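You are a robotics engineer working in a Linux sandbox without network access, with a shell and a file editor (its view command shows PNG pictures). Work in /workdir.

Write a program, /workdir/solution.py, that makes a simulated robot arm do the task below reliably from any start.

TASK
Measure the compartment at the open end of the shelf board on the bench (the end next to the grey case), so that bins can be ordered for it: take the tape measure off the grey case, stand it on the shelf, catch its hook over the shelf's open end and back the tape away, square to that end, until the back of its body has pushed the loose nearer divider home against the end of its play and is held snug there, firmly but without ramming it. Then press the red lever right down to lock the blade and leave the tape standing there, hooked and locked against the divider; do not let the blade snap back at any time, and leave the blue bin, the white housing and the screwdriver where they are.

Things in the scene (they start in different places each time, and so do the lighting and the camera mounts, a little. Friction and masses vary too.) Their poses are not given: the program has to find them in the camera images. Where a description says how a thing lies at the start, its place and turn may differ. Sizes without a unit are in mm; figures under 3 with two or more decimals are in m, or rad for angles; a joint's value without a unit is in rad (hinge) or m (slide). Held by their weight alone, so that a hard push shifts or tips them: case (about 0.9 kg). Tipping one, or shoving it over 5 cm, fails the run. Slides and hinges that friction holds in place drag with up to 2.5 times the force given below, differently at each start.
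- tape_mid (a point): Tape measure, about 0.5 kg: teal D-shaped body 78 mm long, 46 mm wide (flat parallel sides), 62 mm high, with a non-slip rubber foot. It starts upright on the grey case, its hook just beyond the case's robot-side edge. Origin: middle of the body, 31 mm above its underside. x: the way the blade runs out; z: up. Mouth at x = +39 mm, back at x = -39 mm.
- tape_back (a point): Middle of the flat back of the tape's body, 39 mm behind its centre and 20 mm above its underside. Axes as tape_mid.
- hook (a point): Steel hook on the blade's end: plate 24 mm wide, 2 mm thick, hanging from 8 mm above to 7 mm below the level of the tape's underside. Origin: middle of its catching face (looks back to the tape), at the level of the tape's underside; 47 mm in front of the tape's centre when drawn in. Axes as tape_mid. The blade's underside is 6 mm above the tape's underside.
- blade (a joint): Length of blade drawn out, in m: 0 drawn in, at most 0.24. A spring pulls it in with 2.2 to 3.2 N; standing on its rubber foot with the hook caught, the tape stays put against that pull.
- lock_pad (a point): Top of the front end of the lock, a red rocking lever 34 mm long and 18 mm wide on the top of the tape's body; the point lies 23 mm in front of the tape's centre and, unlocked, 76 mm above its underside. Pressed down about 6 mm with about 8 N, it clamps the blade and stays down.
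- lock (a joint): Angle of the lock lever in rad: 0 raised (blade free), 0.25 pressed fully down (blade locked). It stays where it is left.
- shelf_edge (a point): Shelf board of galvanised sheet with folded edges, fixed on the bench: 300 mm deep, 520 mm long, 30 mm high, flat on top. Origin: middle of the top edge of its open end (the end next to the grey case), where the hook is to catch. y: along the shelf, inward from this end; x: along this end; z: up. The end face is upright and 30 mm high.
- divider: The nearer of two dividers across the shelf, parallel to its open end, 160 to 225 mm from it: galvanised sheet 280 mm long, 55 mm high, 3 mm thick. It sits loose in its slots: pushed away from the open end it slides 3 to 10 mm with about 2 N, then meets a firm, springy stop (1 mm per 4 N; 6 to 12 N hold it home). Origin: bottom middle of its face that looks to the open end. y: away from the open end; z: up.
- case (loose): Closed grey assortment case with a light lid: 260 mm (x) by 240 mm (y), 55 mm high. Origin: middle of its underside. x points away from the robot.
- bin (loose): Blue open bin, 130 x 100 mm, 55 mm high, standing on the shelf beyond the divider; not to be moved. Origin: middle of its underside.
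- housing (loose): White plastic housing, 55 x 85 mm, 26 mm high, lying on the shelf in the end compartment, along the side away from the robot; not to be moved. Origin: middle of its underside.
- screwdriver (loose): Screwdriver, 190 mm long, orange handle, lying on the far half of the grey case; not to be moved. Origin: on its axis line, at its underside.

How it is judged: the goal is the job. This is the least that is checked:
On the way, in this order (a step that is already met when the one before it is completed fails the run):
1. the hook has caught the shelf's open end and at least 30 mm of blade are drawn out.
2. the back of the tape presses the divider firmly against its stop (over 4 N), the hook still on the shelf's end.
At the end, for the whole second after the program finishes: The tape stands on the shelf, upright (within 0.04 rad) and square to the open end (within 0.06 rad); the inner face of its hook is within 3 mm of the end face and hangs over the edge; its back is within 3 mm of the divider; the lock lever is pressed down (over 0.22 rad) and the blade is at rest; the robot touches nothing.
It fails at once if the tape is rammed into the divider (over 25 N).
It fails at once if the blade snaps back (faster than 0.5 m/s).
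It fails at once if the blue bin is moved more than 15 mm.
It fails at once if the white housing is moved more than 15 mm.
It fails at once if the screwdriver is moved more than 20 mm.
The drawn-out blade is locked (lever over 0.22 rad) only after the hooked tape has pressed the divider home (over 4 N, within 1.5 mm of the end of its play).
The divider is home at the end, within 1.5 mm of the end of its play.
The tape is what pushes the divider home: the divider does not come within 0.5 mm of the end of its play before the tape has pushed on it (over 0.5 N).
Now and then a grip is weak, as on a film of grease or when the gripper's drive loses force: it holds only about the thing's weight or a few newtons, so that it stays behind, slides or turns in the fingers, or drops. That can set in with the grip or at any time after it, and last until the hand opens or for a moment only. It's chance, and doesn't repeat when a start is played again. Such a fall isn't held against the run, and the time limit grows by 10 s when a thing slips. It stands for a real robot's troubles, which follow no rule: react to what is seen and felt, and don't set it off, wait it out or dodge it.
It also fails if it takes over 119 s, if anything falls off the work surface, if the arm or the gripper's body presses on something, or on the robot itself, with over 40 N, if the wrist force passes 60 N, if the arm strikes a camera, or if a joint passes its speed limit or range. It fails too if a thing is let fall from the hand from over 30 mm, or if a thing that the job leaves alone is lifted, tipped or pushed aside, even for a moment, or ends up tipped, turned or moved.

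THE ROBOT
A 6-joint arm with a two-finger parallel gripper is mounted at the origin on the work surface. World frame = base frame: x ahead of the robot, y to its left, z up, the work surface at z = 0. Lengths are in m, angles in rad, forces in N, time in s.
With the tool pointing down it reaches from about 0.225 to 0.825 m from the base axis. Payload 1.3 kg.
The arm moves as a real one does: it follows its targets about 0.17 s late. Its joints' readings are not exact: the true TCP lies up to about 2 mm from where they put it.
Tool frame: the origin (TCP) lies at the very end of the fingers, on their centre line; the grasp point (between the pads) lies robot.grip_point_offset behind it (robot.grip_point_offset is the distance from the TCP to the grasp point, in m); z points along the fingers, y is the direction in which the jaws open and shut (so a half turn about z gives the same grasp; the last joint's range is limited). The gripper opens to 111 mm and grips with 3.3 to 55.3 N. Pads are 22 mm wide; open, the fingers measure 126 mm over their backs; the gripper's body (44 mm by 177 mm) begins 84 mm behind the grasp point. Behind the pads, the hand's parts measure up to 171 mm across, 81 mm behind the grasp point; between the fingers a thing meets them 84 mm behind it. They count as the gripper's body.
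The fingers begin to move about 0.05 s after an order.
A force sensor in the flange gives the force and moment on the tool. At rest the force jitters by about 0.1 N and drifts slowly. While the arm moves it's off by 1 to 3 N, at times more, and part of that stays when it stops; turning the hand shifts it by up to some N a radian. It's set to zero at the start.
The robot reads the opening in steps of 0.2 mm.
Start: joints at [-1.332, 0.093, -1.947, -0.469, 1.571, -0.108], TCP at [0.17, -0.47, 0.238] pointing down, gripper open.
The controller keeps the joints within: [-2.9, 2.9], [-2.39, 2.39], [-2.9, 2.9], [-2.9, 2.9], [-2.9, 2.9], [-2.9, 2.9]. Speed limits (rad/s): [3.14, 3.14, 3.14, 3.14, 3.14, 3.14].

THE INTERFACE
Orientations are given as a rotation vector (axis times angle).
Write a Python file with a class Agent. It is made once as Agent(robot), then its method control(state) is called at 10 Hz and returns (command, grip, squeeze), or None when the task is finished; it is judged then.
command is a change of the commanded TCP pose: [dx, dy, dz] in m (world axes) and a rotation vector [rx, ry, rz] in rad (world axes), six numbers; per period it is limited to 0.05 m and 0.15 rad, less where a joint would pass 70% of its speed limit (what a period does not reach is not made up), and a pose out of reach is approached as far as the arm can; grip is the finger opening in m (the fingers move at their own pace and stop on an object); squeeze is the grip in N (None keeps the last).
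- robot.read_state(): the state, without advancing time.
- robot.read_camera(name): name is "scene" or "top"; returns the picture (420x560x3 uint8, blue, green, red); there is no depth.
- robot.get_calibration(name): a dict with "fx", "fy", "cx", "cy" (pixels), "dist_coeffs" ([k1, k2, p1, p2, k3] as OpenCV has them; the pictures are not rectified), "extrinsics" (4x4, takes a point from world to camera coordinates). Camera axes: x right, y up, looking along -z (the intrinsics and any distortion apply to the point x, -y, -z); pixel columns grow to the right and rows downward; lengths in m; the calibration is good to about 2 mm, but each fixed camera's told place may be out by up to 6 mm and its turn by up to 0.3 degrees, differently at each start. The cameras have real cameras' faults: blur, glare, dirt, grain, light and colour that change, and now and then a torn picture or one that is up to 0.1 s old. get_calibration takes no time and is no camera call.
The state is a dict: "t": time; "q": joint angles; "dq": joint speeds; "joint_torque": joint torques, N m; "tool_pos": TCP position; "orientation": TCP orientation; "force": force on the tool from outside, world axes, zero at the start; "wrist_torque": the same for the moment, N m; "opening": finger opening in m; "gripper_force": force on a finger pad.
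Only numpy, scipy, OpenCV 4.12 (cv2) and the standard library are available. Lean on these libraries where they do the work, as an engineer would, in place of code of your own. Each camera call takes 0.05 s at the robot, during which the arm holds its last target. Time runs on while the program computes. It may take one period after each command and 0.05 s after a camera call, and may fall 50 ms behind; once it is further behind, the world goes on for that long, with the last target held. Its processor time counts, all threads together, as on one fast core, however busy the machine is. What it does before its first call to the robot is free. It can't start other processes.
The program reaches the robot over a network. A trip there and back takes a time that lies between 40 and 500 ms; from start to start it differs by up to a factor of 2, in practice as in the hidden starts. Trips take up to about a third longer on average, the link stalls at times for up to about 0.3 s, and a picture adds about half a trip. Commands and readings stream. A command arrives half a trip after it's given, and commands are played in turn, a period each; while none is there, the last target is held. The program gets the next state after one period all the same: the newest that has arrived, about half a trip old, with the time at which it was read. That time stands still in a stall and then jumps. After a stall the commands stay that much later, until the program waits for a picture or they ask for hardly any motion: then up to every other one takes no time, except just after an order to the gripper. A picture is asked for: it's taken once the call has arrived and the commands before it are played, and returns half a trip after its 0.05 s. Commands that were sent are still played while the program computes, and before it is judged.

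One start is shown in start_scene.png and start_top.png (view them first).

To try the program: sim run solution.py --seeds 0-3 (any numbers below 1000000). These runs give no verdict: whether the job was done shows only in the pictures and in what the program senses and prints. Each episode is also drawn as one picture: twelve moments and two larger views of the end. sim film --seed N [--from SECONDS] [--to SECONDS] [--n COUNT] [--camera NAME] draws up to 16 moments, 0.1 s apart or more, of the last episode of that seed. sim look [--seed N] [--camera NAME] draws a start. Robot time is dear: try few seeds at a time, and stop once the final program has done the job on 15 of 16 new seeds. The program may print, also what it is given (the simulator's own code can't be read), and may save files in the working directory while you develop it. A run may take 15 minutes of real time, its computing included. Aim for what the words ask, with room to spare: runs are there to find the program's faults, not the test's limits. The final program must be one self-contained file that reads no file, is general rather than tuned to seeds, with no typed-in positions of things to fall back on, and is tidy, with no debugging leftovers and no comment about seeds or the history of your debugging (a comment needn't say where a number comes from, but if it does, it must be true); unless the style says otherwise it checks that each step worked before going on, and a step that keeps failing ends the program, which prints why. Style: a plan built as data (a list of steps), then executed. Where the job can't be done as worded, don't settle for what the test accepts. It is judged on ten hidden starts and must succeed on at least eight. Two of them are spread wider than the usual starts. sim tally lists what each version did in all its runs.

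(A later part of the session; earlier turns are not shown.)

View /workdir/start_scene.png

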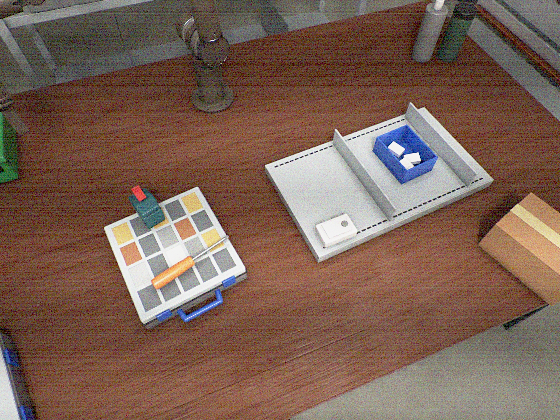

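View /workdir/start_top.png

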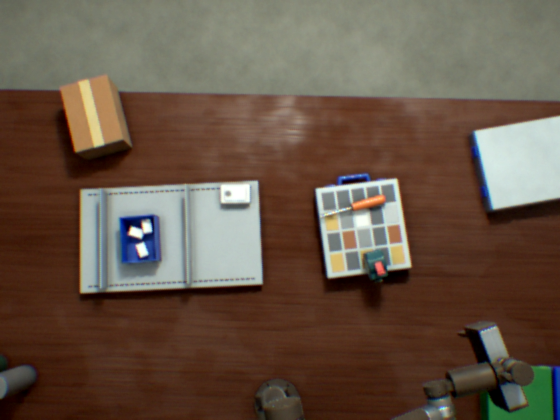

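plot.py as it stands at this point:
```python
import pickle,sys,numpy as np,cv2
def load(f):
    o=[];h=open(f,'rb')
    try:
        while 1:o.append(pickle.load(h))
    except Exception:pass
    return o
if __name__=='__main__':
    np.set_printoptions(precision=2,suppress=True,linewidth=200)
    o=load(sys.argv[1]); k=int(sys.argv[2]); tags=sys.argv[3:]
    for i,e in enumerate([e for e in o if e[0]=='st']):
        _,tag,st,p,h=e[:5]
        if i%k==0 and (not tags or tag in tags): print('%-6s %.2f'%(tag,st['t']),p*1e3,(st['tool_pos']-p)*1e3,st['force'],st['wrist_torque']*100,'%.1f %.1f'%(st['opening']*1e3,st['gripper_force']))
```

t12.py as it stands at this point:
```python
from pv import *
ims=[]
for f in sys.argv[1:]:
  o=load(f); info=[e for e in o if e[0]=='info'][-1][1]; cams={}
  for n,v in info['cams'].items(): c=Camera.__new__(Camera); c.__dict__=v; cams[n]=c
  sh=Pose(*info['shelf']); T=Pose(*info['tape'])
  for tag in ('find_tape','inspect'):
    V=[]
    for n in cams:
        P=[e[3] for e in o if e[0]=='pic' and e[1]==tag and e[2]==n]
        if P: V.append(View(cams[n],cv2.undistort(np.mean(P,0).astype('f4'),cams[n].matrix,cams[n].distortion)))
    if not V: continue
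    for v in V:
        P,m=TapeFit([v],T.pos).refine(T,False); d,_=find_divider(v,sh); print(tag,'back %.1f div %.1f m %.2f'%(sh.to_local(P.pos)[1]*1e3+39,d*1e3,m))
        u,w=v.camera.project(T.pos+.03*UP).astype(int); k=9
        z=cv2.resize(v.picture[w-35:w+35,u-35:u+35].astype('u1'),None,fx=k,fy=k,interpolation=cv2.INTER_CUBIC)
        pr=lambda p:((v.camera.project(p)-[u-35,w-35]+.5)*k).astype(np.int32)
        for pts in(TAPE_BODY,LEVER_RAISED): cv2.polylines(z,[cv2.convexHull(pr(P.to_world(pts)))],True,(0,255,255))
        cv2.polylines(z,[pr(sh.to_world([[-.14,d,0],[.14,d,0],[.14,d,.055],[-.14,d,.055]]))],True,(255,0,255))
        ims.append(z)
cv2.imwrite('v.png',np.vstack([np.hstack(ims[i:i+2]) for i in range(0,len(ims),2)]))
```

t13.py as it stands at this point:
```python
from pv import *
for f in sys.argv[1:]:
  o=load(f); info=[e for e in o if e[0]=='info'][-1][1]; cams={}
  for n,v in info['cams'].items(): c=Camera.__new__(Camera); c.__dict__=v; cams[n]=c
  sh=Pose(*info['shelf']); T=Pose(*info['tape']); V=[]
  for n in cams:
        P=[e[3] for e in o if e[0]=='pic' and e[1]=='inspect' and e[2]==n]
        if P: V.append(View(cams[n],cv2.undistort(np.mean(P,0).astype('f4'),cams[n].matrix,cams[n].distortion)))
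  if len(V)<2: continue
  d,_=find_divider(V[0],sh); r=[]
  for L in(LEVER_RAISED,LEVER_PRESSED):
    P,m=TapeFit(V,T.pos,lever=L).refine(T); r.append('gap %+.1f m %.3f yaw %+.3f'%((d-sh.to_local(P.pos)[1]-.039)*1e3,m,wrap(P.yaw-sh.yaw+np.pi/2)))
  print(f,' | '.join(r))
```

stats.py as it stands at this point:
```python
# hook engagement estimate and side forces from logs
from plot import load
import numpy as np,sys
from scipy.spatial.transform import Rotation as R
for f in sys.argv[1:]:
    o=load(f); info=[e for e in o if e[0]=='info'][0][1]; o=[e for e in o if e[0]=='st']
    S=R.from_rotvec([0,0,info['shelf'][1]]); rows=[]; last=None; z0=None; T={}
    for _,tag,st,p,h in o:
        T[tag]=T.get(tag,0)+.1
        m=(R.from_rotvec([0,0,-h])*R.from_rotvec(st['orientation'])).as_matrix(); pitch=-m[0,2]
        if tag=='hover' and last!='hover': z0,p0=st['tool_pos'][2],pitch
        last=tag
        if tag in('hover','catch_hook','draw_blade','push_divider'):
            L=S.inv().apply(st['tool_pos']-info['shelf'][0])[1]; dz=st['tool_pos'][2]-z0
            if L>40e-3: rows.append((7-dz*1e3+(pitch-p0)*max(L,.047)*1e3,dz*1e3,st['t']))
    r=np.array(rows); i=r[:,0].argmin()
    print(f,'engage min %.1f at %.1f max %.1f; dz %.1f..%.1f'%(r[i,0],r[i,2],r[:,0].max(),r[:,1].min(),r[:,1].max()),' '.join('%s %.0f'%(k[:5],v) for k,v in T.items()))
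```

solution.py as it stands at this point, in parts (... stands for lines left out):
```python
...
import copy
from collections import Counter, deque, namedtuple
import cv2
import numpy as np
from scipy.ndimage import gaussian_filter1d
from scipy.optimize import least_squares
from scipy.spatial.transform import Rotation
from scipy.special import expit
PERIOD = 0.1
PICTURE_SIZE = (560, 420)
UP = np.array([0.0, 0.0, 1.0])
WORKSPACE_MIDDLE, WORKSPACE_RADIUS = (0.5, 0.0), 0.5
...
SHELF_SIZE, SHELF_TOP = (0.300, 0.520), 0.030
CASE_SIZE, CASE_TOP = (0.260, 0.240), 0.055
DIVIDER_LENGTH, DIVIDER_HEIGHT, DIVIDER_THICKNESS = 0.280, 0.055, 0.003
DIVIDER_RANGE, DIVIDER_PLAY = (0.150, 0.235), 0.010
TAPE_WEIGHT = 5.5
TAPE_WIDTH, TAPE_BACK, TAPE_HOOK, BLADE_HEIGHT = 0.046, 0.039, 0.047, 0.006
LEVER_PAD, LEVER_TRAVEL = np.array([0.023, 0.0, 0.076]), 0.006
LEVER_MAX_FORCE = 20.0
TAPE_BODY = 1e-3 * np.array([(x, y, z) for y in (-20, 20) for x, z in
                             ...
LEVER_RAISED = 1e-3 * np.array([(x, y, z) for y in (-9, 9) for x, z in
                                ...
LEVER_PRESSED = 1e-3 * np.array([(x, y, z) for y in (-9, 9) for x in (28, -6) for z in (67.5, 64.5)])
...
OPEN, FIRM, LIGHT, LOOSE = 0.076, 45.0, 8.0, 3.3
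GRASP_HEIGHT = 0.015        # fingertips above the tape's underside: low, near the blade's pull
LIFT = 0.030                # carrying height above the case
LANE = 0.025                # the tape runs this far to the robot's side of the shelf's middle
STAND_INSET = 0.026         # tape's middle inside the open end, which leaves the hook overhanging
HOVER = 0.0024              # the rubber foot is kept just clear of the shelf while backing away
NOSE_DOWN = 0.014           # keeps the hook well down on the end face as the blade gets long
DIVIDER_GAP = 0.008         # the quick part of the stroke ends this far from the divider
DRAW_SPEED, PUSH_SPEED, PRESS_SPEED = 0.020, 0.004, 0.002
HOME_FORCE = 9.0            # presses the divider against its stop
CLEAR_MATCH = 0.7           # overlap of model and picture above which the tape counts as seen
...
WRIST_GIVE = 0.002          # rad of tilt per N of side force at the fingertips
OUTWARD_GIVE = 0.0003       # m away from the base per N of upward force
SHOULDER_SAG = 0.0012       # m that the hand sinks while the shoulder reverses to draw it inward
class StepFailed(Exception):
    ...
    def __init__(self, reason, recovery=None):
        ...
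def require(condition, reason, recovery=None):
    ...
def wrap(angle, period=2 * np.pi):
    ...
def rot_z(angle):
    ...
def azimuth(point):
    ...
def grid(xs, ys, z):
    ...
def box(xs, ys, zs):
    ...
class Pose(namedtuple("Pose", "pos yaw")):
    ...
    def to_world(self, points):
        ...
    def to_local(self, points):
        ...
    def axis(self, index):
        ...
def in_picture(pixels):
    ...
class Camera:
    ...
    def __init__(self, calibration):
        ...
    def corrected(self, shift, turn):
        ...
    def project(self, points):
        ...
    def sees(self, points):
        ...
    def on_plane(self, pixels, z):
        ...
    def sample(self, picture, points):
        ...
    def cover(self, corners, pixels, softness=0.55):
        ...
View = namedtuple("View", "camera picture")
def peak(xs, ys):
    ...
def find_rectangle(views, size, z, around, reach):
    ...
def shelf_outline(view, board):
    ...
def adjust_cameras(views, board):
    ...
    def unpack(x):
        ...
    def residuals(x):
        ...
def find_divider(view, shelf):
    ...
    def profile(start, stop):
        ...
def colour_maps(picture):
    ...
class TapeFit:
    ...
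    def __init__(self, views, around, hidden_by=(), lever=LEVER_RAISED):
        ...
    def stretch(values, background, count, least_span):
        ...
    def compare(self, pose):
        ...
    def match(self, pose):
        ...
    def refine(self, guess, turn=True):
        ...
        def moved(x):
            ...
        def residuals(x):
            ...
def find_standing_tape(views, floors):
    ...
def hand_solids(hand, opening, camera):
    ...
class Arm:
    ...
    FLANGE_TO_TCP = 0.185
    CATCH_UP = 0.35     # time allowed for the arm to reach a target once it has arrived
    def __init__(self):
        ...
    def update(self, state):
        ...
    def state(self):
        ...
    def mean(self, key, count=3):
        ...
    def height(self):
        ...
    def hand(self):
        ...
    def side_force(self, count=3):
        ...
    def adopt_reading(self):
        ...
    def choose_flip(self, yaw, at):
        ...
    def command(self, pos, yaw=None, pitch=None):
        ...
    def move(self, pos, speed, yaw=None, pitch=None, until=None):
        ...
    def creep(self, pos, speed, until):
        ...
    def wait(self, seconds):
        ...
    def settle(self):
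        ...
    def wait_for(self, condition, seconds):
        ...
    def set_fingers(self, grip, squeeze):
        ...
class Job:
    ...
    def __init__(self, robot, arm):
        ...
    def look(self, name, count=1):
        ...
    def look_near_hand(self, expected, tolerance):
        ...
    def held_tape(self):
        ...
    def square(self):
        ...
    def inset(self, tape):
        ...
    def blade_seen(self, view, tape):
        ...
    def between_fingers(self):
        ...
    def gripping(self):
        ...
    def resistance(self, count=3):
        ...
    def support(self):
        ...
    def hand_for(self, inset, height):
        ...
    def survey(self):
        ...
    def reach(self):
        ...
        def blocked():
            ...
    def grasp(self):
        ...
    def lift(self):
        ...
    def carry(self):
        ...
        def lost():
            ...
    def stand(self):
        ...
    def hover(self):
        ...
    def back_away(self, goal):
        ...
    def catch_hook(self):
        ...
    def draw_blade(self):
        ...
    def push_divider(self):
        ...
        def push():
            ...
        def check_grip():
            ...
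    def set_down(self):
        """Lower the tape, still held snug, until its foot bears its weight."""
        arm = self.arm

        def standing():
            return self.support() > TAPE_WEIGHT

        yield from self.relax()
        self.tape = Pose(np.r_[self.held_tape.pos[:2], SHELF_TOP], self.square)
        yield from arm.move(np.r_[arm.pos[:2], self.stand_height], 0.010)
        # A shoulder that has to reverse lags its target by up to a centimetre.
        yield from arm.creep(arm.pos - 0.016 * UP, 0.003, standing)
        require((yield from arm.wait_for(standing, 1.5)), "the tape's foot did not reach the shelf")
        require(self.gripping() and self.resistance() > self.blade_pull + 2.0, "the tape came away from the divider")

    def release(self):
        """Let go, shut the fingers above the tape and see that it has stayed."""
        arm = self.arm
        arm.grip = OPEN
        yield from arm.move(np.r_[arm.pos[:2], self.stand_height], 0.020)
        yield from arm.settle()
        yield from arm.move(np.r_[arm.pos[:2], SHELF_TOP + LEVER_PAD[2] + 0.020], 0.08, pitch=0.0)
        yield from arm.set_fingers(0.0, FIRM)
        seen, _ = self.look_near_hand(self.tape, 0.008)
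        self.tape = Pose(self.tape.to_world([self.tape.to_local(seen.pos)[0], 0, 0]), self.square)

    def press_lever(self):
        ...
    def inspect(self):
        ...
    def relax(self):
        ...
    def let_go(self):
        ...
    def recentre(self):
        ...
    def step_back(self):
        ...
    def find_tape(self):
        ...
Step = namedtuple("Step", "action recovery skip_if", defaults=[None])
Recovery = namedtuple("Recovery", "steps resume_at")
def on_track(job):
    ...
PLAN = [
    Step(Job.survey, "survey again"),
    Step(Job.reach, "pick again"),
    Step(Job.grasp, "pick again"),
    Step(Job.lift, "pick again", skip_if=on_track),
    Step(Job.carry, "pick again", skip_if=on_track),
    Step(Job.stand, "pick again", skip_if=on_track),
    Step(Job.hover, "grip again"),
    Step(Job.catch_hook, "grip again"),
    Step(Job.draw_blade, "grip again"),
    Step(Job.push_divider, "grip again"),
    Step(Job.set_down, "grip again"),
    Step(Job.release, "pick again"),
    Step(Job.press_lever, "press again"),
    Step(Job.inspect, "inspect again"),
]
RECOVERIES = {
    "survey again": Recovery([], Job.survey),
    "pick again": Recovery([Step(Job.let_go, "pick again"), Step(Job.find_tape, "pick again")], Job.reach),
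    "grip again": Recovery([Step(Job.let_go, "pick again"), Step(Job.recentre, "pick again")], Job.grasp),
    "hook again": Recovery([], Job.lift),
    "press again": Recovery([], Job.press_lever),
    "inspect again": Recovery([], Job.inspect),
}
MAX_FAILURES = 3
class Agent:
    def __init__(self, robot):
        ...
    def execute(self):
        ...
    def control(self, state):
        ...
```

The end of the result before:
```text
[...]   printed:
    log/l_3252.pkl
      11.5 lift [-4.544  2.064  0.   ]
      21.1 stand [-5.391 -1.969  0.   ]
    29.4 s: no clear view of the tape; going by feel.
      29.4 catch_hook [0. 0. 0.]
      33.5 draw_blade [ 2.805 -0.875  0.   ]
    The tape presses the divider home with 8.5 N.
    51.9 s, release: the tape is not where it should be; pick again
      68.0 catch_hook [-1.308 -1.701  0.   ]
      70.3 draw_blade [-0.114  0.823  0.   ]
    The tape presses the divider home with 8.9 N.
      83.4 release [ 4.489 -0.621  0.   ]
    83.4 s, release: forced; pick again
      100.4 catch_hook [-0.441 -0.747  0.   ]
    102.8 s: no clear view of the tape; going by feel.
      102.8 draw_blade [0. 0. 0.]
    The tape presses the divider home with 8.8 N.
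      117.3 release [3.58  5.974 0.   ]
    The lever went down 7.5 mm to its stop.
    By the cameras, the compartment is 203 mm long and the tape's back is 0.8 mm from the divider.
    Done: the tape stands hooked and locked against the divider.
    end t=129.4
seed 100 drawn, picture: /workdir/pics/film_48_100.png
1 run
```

```bash
cd /workdir && cat > tr.py <<'E'
from plot import load
import numpy as np,sys
np.set_printoptions(precision=1,suppress=True,linewidth=200)
o=load(sys.argv[1]); info=[e for e in o if e[0]=='info'][3][1]; K=int(sys.argv[2]); W=np.array(sys.argv[3:],float).reshape(-1,2)
from scipy.spatial.transform import Rotation as R
S=R.from_rotvec([0,0,info['shelf'][1]]); print(info['div'],info['shelf'])
k=0
for e in o:
    if e[0]!='st': continue
    _,tag,st,p,h=e; k+=1
    if any(a<st['t']<b for a,b in W) and k%K==0:
        L=S.inv().apply(st['tool_pos']-info['shelf'][0])*1e3; C=S.inv().apply(p-info['shelf'][0])*1e3
        side=S.inv().apply(np.cross([0,0,1],st['wrist_torque'])/.185)
        m=(R.from_rotvec([0,0,-h])*R.from_rotvec(st['orientation'])).as_matrix()
        print('%.2f %-12s'%(st['t'],tag),L,C,'Fz %.1f'%st['force'][2],'side',side[:2],'pitch %.3f roll %.3f op %.1f gf %.1f'%(-m[0,2],m[1,2],st['opening']*1e3,st['gripper_force']))
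E
python3 tr.py log/l_3252.pkl 2 9 11.5 38 47.5 74 80 108 114; python3 t12.py log/l_3252.pkl; python3 - <<'E'
from plot import load
o=[e for e in load('/workdir/log/l_3252.pkl') if e[0]=='st']
print([(e[1],round(e[2]['t'],1),round(e[2]['gripper_force'])) for e in o if 10<e[2]['gripper_force']<44 ][:40])
E
```

```text
0.19929467734694484 (array([ 0.6, -0. ,  0. ]), np.float64(-0.14080152562653903))
9.08 grasp        [-108.4 -353.6   39.4] [-109.  -355.8   40. ] Fz 2.6 side [-1.7  1.7] pitch 0.007 roll -0.006 op 45.9 gf 44.7
9.28 lift         [-108.3 -353.8   39.5] [-109.  -355.8   41.1] Fz 0.5 side [0.9 1.2] pitch 0.006 roll -0.005 op 45.7 gf 45.0
9.53 lift         [-108.3 -353.8   39.5] [-109.  -355.8   49.3] Fz -0.5 side [1.7 1.4] pitch 0.004 roll -0.004 op 45.7 gf 45.0
9.72 lift         [-108.3 -353.8   39.5] [-109.  -355.8   60.7] Fz -0.2 side [1.9 1.7] pitch 0.002 roll -0.003 op 45.7 gf 45.0
9.93 lift         [-109.  -354.1   39.5] [-109.  -355.8   68.9] Fz 0.9 side [ 3.8 -0.2] pitch -0.001 roll -0.004 op 45.7 gf 45.0
10.12 lift         [-115.4 -352.2   42.3] [-109.  -355.8   70. ] Fz -6.6 side [-0.4  0.6] pitch -0.018 roll -0.018 op 45.7 gf 45.0
10.32 lift         [-111.4 -355.9   59.4] [-109.  -355.8   70. ] Fz -5.3 side [0.1 0.2] pitch -0.009 roll -0.003 op 45.7 gf 45.0
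10.47 lift         [-110.7 -357.    66.8] [-109.  -355.8   70. ] Fz -4.7 side [0.1 0.2] pitch -0.006 roll 0.001 op 45.7 gf 45.0
10.73 lift         [-109.8 -356.3   69.4] [-109.  -355.8   70. ] Fz -4.6 side [0.  0.2] pitch -0.002 roll -0.001 op 45.7 gf 45.0
10.90 lift         [-109.5 -356.3   69.8] [-109.  -355.8   70. ] Fz -5.4 side [0.  0.2] pitch -0.000 roll -0.000 op 45.7 gf 45.0
38.08 push_divider [-25.  162.4  14.4] [-25.  166.3  14.6] Fz -4.1 side [-1.8 -4.7] pitch 0.012 roll -0.000 op 45.7 gf 45.0
38.34 push_divider [-25.1 163.5  14.4] [-25.  167.1  14.6] Fz -5.0 side [-1.1 -4.9] pitch 0.013 roll -0.000 op 45.7 gf 45.0
38.42 push_divider [-25.1 163.9  14.4] [-25.  167.9  14.6] Fz -5.3 side [-1. -5.] pitch 0.013 roll -0.000 op 45.7 gf 45.0
38.74 push_divider [-25.1 165.3  14.5] [-25.  168.7  14.6] Fz -5.1 side [-0.7 -5.3] pitch 0.014 roll -0.000 op 45.7 gf 45.0
38.94 push_divider [-25.1 165.5  14.5] [-25.  169.5  14.6] Fz -4.7 side [-1.6 -6. ] pitch 0.012 roll -0.000 op 45.7 gf 45.0
39.12 push_divider [-25.1 165.7  14.4] [-25.  170.3  14.6] Fz -4.3 side [-2.2 -6.5] pitch 0.012 roll -0.001 op 45.7 gf 45.0
39.33 push_divider [-25.1 165.9  14.4] [-25.  171.1  14.6] Fz -4.1 side [-2.9 -6.9] pitch 0.011 roll -0.001 op 45.7 gf 45.0
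39.52 push_divider [-25.  166.   14.4] [-25.  171.9  14.6] Fz -3.9 side [-3.1 -7.3] pitch 0.011 roll -0.000 op 45.7 gf 45.0
39.62 push_divider [-25.  166.1  14.3] [-25.  172.7  14.6] Fz -3.6 side [-3.3 -7.6] pitch 0.010 roll -0.000 op 45.7 gf 45.0
39.94 push_divider [-24.9 166.3  14.2] [-25.  173.5  14.6] Fz -3.0 side [-3.7 -8.3] pitch 0.010 roll -0.000 op 45.7 gf 45.0
40.13 push_divider [-24.8 166.4  14.1] [-25.  174.3  14.6] Fz -2.8 side [-4.1 -8.8] pitch 0.009 roll -0.000 op 45.7 gf 45.0
40.31 push_divider [-24.7 166.8  14.1] [-25.  175.1  14.6] Fz -3.6 side [-3.7 -8.8] pitch 0.009 roll -0.000 op 45.7 gf 45.0
40.52 push_divider [-24.7 167.7  14.2] [-25.  175.9  14.6] Fz -2.6 side [-3.8 -8.9] pitch 0.011 roll 0.000 op 45.7 gf 45.0
40.71 push_divider [-24.7 168.6  14.2] [-25.  176.7  14.6] Fz -2.7 side [-3.9 -8.7] pitch 0.012 roll 0.000 op 45.7 gf 45.0
40.92 push_divider [-24.7 169.8  14.3] [-25.  177.5  14.6] Fz -2.8 side [-4.  -8.5] pitch 0.013 roll 0.000 op 45.7 gf 45.0
41.14 push_divider [-24.7 171.   14.5] [-25.  178.3  14.6] Fz -2.4 side [-3.9 -8.3] pitch 0.014 roll 0.000 op 45.7 gf 45.0
41.33 push_divider [-24.7 171.9  14.5] [-25.  179.1  14.6] Fz -2.8 side [-3.9 -8.2] pitch 0.014 roll 0.000 op 45.7 gf 45.0
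41.53 push_divider [-24.6 172.5  14.5] [-25.  179.9  14.6] Fz -2.5 side [-4.2 -8.6] pitch 0.014 roll 0.000 op 45.7 gf 45.0
41.74 push_divider [-24.6 172.6  14.5] [-25.  180.7  14.6] Fz -1.4 side [-4.5 -9.2] pitch 0.013 roll 0.000 op 45.7 gf 45.0
41.91 push_divider [-24.5 172.8  14.4] [-25.  181.5  14.6] Fz -1.4 side [-4.5 -9.5] pitch 0.012 roll -0.000 op 45.7 gf 45.0
42.14 push_divider [-24.4 172.9  14.3] [-25.  182.3  14.6] Fz -1.3 side [ -5. -10.] pitch 0.011 roll -0.000 op 45.7 gf 45.0
42.33 push_divider [-24.4 173.   14.2] [-25.  183.1  14.6] Fz -0.7 side [ -5.4 -10.4] pitch 0.010 roll -0.000 op 45.7 gf 45.0
42.53 push_divider [-24.3 173.2  14.1] [-25.  183.1  14.6] Fz -1.0 side [ -5.7 -10.9] pitch 0.009 roll -0.000 op 45.7 gf 45.0
42.73 push_divider [-24.1 173.3  14. ] [-25.  183.1  14.6] Fz -1.1 side [ -5.5 -11.2] pitch 0.009 roll 0.000 op 45.7 gf 45.0
42.92 push_divider [-24.1 173.3  14. ] [-25.  183.1  14.6] Fz -1.2 side [ -5.7 -11.3] pitch 0.009 roll 0.000 op 45.7 gf 45.0
43.14 set_down     [-24.1 173.3  14. ] [-24.9 182.2  14.6] Fz -0.8 side [ -5.7 -11.3] pitch 0.009 roll 0.000 op 45.7 gf 45.0
43.32 set_down     [-24.1 173.3  14. ] [-24.4 176.7  14.6] Fz -0.7 side [ -5.7 -11.3] pitch 0.009 roll 0.000 op 45.7 gf 45.0
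43.50 set_down     [-24.1 173.3  14. ] [-24.1 173.3  14.6] Fz -0.7 side [ -5.7 -11.3] pitch 0.009 roll 0.000 op 45.7 gf 45.0
43.73 set_down     [-24.1 173.3  14. ] [-24.1 173.3  14.6] Fz -1.0 side [ -5.7 -11.3] pitch 0.009 roll 0.000 op 45.7 gf 45.0
43.92 set_down     [-24.  173.1  14. ] [-24.1 173.3  14.6] Fz -1.4 side [ -5.1 -10.3] pitch 0.008 roll 0.000 op 45.7 gf 45.0
44.10 set_down     [-23.9 172.7  13.9] [-24.1 173.3  14.6] Fz -1.8 side [-4.7 -9.2] pitch 0.008 roll -0.000 op 45.7 gf 45.0
44.27 set_down     [-23.9 172.7  13.9] [-24.1 173.3  13. ] Fz -1.9 side [-4.7 -9.1] pitch 0.008 roll -0.000 op 45.7 gf 45.0
44.54 set_down     [-23.9 172.7  13.9] [-24.1 173.3  12.2] Fz -1.8 side [-4.7 -9.1] pitch 0.008 roll -0.000 op 45.7 gf 45.0
44.74 set_down     [-23.9 172.7  13.9] [-24.1 173.3  11.6] Fz -1.6 side [-4.7 -9.1] pitch 0.008 roll -0.000 op 45.7 gf 45.0
44.95 set_down     [-23.9 172.7  13.9] [-24.1 173.3  11. ] Fz -1.6 side [-4.7 -9.1] pitch 0.008 roll -0.000 op 45.7 gf 45.0
45.12 set_down     [-23.7 172.6  13.7] [-24.1 173.3  10.4] Fz -1.0 side [-3.5 -9. ] pitch 0.008 roll 0.000 op 45.7 gf 45.0
45.32 set_down     [-23.4 172.5  13.3] [-24.1 173.3   9.9] Fz -1.0 side [-3.7 -9.2] pitch 0.007 roll 0.001 op 45.7 gf 45.0
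45.50 set_down     [-23.3 172.5  13.2] [-24.1 173.3   9.3] Fz 0.3 side [-5.1 -9.7] pitch 0.007 roll 0.002 op 45.7 gf 45.0
45.69 set_down     [-23.2 172.5  13.2] [-24.1 173.3   8.7] Fz 2.5 side [ -7.4 -10.4] pitch 0.007 roll 0.002 op 45.7 gf 45.0
45.87 release      [-23.2 172.5  13.2] [-24.1 173.3  11.6] Fz 4.6 side [ -9.6 -11. ] pitch 0.007 roll 0.003 op 45.7 gf 45.0
46.12 release      [-23.1 172.5  13.1] [-24.1 173.3  12.5] Fz 6.8 side [-12.2 -11.8] pitch 0.007 roll 0.003 op 45.7 gf 45.0
46.34 release      [-25.3 191.9  15.1] [-24.1 173.3  12.5] Fz 1.6 side [-1.   2.5] pitch 0.050 roll 0.004 op 61.8 gf 0.0
46.52 release      [-20.9 174.5  13.6] [-24.1 173.3  12.5] Fz -0.6 side [ 0.1 -1.8] pitch 0.014 roll 0.008 op 75.6 gf 0.0
46.73 release      [-24.4 177.7  12.1] [-24.1 173.3  12.5] Fz 0.9 side [-0.1  0.4] pitch 0.021 roll -0.001 op 76.0 gf 0.0
46.94 release      [-25.  175.2  11.2] [-24.1 173.3  12.5] Fz 1.4 side [-0.   0.4] pitch 0.013 roll -0.001 op 76.0 gf 0.0
47.12 release      [-24.6 173.   10.9] [-24.1 173.3  12.5] Fz 0.9 side [0.  0.4] pitch 0.012 roll -0.002 op 76.0 gf 0.0
47.33 release      [-24.5 172.5  11.3] [-24.1 173.3  12.5] Fz 0.9 side [-0.   0.3] pitch 0.013 roll -0.002 op 76.0 gf 0.0
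47.47 release      [-24.3 172.5  12.1] [-24.1 173.3  12.5] Fz 0.7 side [-0.   0.3] pitch 0.014 roll -0.001 op 76.0 gf 0.0
74.02 push_divider [-27.9 167.4  15.8] [-24.9 178.9  17.6] Fz -6.7 side [ -3.8 -11.5] pitch 0.003 roll -0.007 op 45.7 gf 45.0
74.21 push_divider [-27.9 167.5  15.8] [-24.9 178.9  17.6] Fz -6.3 side [ -4.1 -11.9] pitch 0.002 roll -0.007 op 45.7 gf 45.0
74.37 push_divider [-27.9 167.5  15.8] [-24.9 178.9  17.6] Fz -6.3 side [ -4. -12.] pitch 0.002 roll -0.007 op 45.7 gf 45.0
74.58 set_down     [-27.9 167.5  15.8] [-25.1 178.1  17.6] Fz -6.5 side [ -4.1 -12. ] pitch 0.002 roll -0.007 op 45.7 gf 45.0
74.81 set_down     [-27.9 167.5  15.8] [-26.4 173.2  17.6] Fz -6.3 side [ -4.1 -12. ] pitch 0.002 roll -0.007 op 45.7 gf 45.0
75.02 set_down     [-27.9 167.5  15.8] [-27.7 168.3  17.6] Fz -6.3 side [ -4.1 -12. ] pitch 0.002 roll -0.007 op 45.7 gf 45.0
75.21 set_down     [-27.9 167.5  15.8] [-27.9 167.5  17.6] Fz -6.1 side [ -4.1 -12. ] pitch 0.002 roll -0.007 op 45.7 gf 45.0
75.39 set_down     [-27.9 167.4  15.8] [-27.9 167.5  17.6] Fz -6.3 side [ -3.7 -11.3] pitch 0.002 roll -0.006 op 45.7 gf 45.0
75.61 set_down     [-27.9 166.8  15.8] [-27.9 167.5  17.6] Fz -5.6 side [-2.  -9.5] pitch 0.004 roll -0.005 op 45.7 gf 45.0
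75.82 set_down     [-27.9 166.8  15.8] [-27.9 167.5  17. ] Fz -5.1 side [-1.7 -9.3] pitch 0.004 roll -0.004 op 45.7 gf 45.0
76.02 set_down     [-27.9 166.8  15.8] [-27.9 167.5  15.2] Fz -5.3 side [-1.7 -9.3] pitch 0.004 roll -0.004 op 45.7 gf 45.0
76.20 set_down     [-27.9 166.8  15.8] [-27.9 167.5  14.6] Fz -5.2 side [-1.7 -9.3] pitch 0.004 roll -0.004 op 45.7 gf 45.0
76.39 set_down     [-27.9 166.8  15.8] [-27.9 167.5  14. ] Fz -4.7 side [-2.4 -9.5] pitch 0.004 roll -0.003 op 45.7 gf 45.0
76.62 set_down     [-27.9 166.8  15.8] [-27.9 167.5  13.4] Fz -4.6 side [-3.2 -9.8] pitch 0.004 roll -0.002 op 45.7 gf 45.0
76.82 set_down     [-27.9 166.8  15.8] [-27.9 167.5  12.9] Fz -4.5 side [-3.5 -9.9] pitch 0.005 roll -0.001 op 45.7 gf 45.0
76.86 set_down     [-27.9 166.8  15.8] [-27.9 167.5  12.3] Fz -5.0 side [-3.6 -9.9] pitch 0.005 roll -0.001 op 45.7 gf 45.0
77.19 set_down     [-27.9 166.9  15.8] [-27.9 167.5  11.7] Fz -4.8 side [ -4.2 -10. ] pitch 0.005 roll 0.000 op 45.7 gf 45.0
77.42 set_down     [-27.9 166.9  15.8] [-27.9 167.5  11.1] Fz -4.8 side [ -4.4 -10.2] pitch 0.005 roll 0.001 op 45.7 gf 45.0
77.59 set_down     [-27.9 166.9  15.8] [-27.9 167.5  10.5] Fz -5.0 side [ -4.6 -10.2] pitch 0.005 roll 0.001 op 45.7 gf 45.0
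77.82 set_down     [-27.9 166.9  15.8] [-27.9 167.5   9.9] Fz -5.3 side [ -4.9 -10.3] pitch 0.005 roll 0.002 op 45.7 gf 45.0
78.01 set_down     [-27.9 166.9  15.8] [-27.9 167.5   9.3] Fz -4.9 side [ -5.2 -10.4] pitch 0.005 roll 0.002 op 45.7 gf 45.0
78.22 set_down     [-27.6 166.9  15.7] [-27.9 167.5   8.7] Fz -4.1 side [ -5.4 -10.6] pitch 0.006 roll 0.004 op 45.7 gf 45.0
78.42 set_down     [-27.2 166.9  15.5] [-27.9 167.5   8.1] Fz -2.3 side [ -5.6 -10.7] pitch 0.005 roll 0.005 op 45.7 gf 45.0
78.62 set_down     [-27.1 167.   15.5] [-27.9 167.5   7.5] Fz -0.3 side [ -7.7 -11.3] pitch 0.006 roll 0.006 op 45.7 gf 45.0
78.74 set_down     [-27.  167.   15.4] [-27.9 167.5   6.9] Fz 1.0 side [ -9.3 -11.8] pitch 0.006 roll 0.006 op 45.7 gf 45.0
78.94 release      [-27.  167.   15.4] [-27.9 167.5   9.8] Fz 3.6 side [-11.2 -12.4] pitch 0.006 roll 0.007 op 45.7 gf 45.0
79.20 release      [-26.9 167.   15.4] [-27.9 167.5  14.4] Fz 6.2 side [-13.9 -13.2] pitch 0.006 roll 0.007 op 45.7 gf 44.9
79.34 release      [-26.8 167.   15.3] [-27.9 167.5  15.2] Fz 8.3 side [-15.2 -13.5] pitch 0.006 roll 0.008 op 45.7 gf 44.9
79.56 release      [-25.6 177.3  16.2] [-27.9 167.5  15.2] Fz 1.2 side [0.4 0.5] pitch 0.028 roll 0.016 op 71.4 gf 0.0
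79.77 release      [-26.7 173.7  14.9] [-27.9 167.5  15.2] Fz 2.1 side [0.4 0.4] pitch 0.027 roll 0.005 op 76.0 gf 0.0
108.08 set_down     [-27.9 165.7  17.7] [-28.9 166.6  15.8] Fz -6.7 side [-4.4 -8.5] pitch 0.004 roll -0.001 op 45.7 gf 45.0
108.27 set_down     [-27.9 165.7  17.7] [-28.9 166.6  14.9] Fz -6.6 side [-4.4 -8.5] pitch 0.004 roll -0.001 op 45.7 gf 45.0
108.47 set_down     [-27.9 165.8  17.7] [-28.9 166.6  14.3] Fz -6.7 side [-4.7 -8.6] pitch 0.004 roll -0.001 op 45.7 gf 45.0
108.67 set_down     [-27.1 165.8  18.2] [-28.9 166.6  13.7] Fz -7.1 side [-4.4 -8.7] pitch 0.005 roll 0.003 op 45.7 gf 45.0
108.87 set_down     [-27.1 165.8  18.3] [-28.9 166.6  13.1] Fz -6.9 side [-4.8 -8.8] pitch 0.005 roll 0.004 op 45.7 gf 45.0
109.07 set_down     [-26.9 165.8  18.3] [-28.9 166.6  12.5] Fz -6.7 side [-4.8 -8.8] pitch 0.005 roll 0.005 op 45.7 gf 45.0
109.21 set_down     [-26.8 165.8  18.4] [-28.9 166.6  11.9] Fz -6.3 side [-4.8 -8.8] pitch 0.006 roll 0.006 op 45.7 gf 45.0
109.48 set_down     [-26.5 165.8  18.6] [-28.9 166.6  11.3] Fz -6.8 side [-4.5 -8.9] pitch 0.006 roll 0.008 op 45.7 gf 45.0
109.69 set_down     [-26.3 165.9  18.7] [-28.9 166.6  10.7] Fz -6.8 side [-4.8 -9. ] pitch 0.006 roll 0.009 op 45.7 gf 45.0
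109.86 set_down     [-25.9 165.9  18.9] [-28.9 166.6  10.2] Fz -5.6 side [-5.8 -9.2] pitch 0.006 roll 0.010 op 45.7 gf 45.0
110.08 set_down     [-25.3 166.   19. ] [-28.9 166.6   9.6] Fz -4.4 side [-5.7 -9.4] pitch 0.006 roll 0.012 op 45.7 gf 45.0
110.28 set_down     [-24.9 166.   18.9] [-28.9 166.6   9. ] Fz -4.1 side [-5.8 -9.5] pitch 0.006 roll 0.014 op 45.7 gf 45.0
110.41 set_down     [-24.6 165.9  18.8] [-28.9 166.6   8.4] Fz -3.7 side [-5.7 -9.6] pitch 0.006 roll 0.015 op 45.7 gf 45.0
110.67 set_down     [-24.  166.   18.6] [-28.9 166.6   7.8] Fz -3.3 side [-5.2 -9.6] pitch 0.006 roll 0.017 op 45.7 gf 45.0
110.88 set_down     [-23.7 166.   18.4] [-28.9 166.6   7.2] Fz -2.3 side [-5.2 -9.9] pitch 0.006 roll 0.018 op 45.7 gf 45.0
111.07 set_down     [-23.3 166.   18.2] [-28.9 166.6   6.6] Fz -2.5 side [-4.7 -9.7] pitch 0.006 roll 0.019 op 45.7 gf 45.0
111.28 set_down     [-22.9 166.   18. ] [-28.9 166.6   6. ] Fz -2.1 side [-4.5 -9.9] pitch 0.006 roll 0.021 op 45.7 gf 45.0
111.47 set_down     [-22.6 166.   17.7] [-28.9 166.6   5.4] Fz -1.8 side [-4.2 -9.9] pitch 0.006 roll 0.022 op 45.7 gf 45.0
111.67 set_down     [-22.2 166.   17.5] [-28.9 166.6   4.8] Fz -2.1 side [-3.9 -9.8] pitch 0.006 roll 0.023 op 45.7 gf 45.0
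111.87 set_down     [-21.9 166.   17.2] [-28.9 166.6   4.2] Fz -1.3 side [-3.8 -9.8] pitch 0.006 roll 0.024 op 45.7 gf 45.0
112.05 set_down     [-21.7 166.   16.9] [-28.9 166.6   3.6] Fz -1.4 side [-3.6 -9.9] pitch 0.006 roll 0.025 op 45.7 gf 45.0
112.26 set_down     [-21.3 166.   16.5] [-28.9 166.6   3. ] Fz -0.6 side [-3.3 -9.7] pitch 0.007 roll 0.025 op 45.7 gf 45.0
112.47 set_down     [-21.  165.9  16.1] [-28.9 166.6   2.4] Fz -1.2 side [-3.  -9.5] pitch 0.007 roll 0.026 op 45.7 gf 45.0
112.68 set_down     [-20.8 165.9  15.8] [-28.9 166.6   1.9] Fz 0.1 side [-3.7 -9.8] pitch 0.007 roll 0.027 op 45.7 gf 45.0
112.88 release      [-20.7 165.9  15.7] [-28.9 166.6   2.2] Fz 2.4 side [ -6.2 -10.5] pitch 0.007 roll 0.027 op 45.7 gf 45.0
113.08 release      [-20.7 166.   15.7] [-28.9 166.6   6.9] Fz 5.0 side [ -8.7 -11.3] pitch 0.007 roll 0.027 op 45.7 gf 45.0
113.25 release      [-20.7 166.1  15.6] [-28.9 166.6  12.6] Fz 0.5 side [-5.2 -9.9] pitch 0.008 roll 0.028 op 45.9 gf 10.7
113.47 release      [-22.9 174.9  13.8] [-28.9 166.6  15.2] Fz 1.3 side [-0.1  0.3] pitch 0.031 roll 0.023 op 72.7 gf 0.0
113.64 release      [-26.5 170.    9.9] [-28.9 166.6  15.2] Fz 0.9 side [-0.2  0.3] pitch 0.024 roll 0.007 op 75.8 gf 0.0
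113.86 release      [-31.2 171.6   8.5] [-28.9 166.6  15.2] Fz -0.2 side [-0.2  0.7] pitch 0.022 roll -0.008 op 76.0 gf 0.0
find_tape back 203.6 div 203.0 m 0.93
find_tape back 204.2 div 203.4 m 0.94
inspect back 200.8 div 203.1 m 0.91
inspect back 202.8 div 203.4 m 0.92
[('release', 113.2, 11)]
```

```bash
cd /workdir && python3 - <<'E'
s=open('solution.py').read()
def rep(a,b,n=1):
    global s
    assert s.count(a)==n,(a,s.count(a))
    s=s.replace(a,b)
rep("""        self.tape = Pose(np.r_[self.held_tape.pos[:2], SHELF_TOP], self.square)
        yield from arm.move(np.r_[arm.pos[:2], self.stand_height], 0.010)
        # A shoulder that has to reverse lags its target by up to a centimetre.
        yield from arm.creep(arm.pos - 0.016 * UP, 0.003, standing)
""","""        yield from arm.move(np.r_[arm.pos[:2], self.stand_height], 0.010)
        # A shoulder that has to reverse under load can lag its target by over a centimetre.
        yield from arm.creep(arm.pos - 0.022 * UP, 0.003, standing)
""")
rep('''        """Let go, shut the fingers above the tape and see that it has stayed."""
        arm = self.arm
''','''        """Let go, shut the fingers above the tape and see that it has stayed at the divider."""
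        arm = self.arm
        track, inset = self.shelf.to_local(self.held_tape.pos)[0], self.divider + DIVIDER_PLAY / 2 - TAPE_BACK
        self.tape = Pose(self.shelf.to_world([track, inset, 0]), self.square)
''')
open('solution.py','w').write(s)
E
python3 t13.py log/l_*; python3 stats.py log/l_*; md5sum solution.py; sim run solution.py --seeds 200-203
```

```text
log/l_3252.pkl gap +1.6 m 0.909 yaw +0.003 | gap +0.8 m 0.925 yaw -0.034
log/l_3252.pkl engage min 5.0 at 106.7 max 9.2; dz -0.0..2.3 surve 0 reach 16 grasp 3 lift 2 carry 5 stand 4 hover 7 catch 5 draw_ 5 push_ 18 set_d 13 relea 12 let_g 4 find_ 5 press 10 inspe 2
5140f18cb797867e7daaacb2c574deaa  solution.py
seed 200: ran (66.39 s, 0.35 s of it while the program computed)
  peaks (forces smoothed over 0.04 s; joint_speed as a share of its limit): {'wrist_N': 18.46, 'joint_speed': 0.6}
  printed:
    The tape presses the divider home with 8.7 N.
    The lever went down 7.7 mm to its stop.
    By the cameras, the compartment is 199 mm long and the tape's back is -0.8 mm from the divider.
    Done: the tape stands hooked and locked against the divider.
seed 201: ran (25.09 s, 1.98 s of it while the program computed)
  peaks (forces smoothed over 0.04 s; joint_speed as a share of its limit): {'wrist_N': 1.62, 'joint_speed': 0.23}
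  printed:
    9.7 s, grasp: the fingers did not close firmly on the tape's sides; pick again
    15.7 s, find_tape: the tape is not seen standing upright; pick again
    19.3 s, find_tape: the tape is not seen standing upright; pick again
    Stopped: find_tape keeps failing: the tape is not seen standing upright
seed 202: ran (61.16 s, 0.41 s of it while the program computed)
  peaks (forces smoothed over 0.04 s; joint_speed as a share of its limit): {'wrist_N': 17.48, 'joint_speed': 0.58}
  printed:
    The tape presses the divider home with 8.8 N.
    The lever went down 7.6 mm to its stop.
    By the cameras, the compartment is 195 mm long and the tape's back is -0.7 mm from the divider.
    Done: the tape stands hooked and locked against the divider.
seed 203: ran (56.35 s, 1.9 s of it while the program computed)
  peaks (forces smoothed over 0.04 s; joint_speed as a share of its limit): {'wrist_N': 10.62, 'joint_speed': 0.37}
  printed:
    16.0 s: no clear view of the tape; going by feel.
    27.5 s: no clear view of the tape; going by feel.
    30.9 s, hover: the tape did not come up with the hand; grip again
    34.5 s, recentre: the tape is not seen between the fingers; pick again
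    42.2 s, find_tape: the tape is not seen standing upright; pick again
    48.3 s, find_tape: the tape is not seen standing upright; pick again
    Stopped: find_tape keeps failing: the tape is not seen standing upright
seed 200 drawn, picture: /workdir/pics/film_52_200.png
seed 201 drawn, picture: /workdir/pics/film_52_201.png
seed 202 drawn, picture: /workdir/pics/film_52_202.png
seed 203 drawn, picture: /workdir/pics/film_52_203.png
4 run
```

View /workdir/pics/film_52_201.png

View /workdir/pics/film_52_203.png

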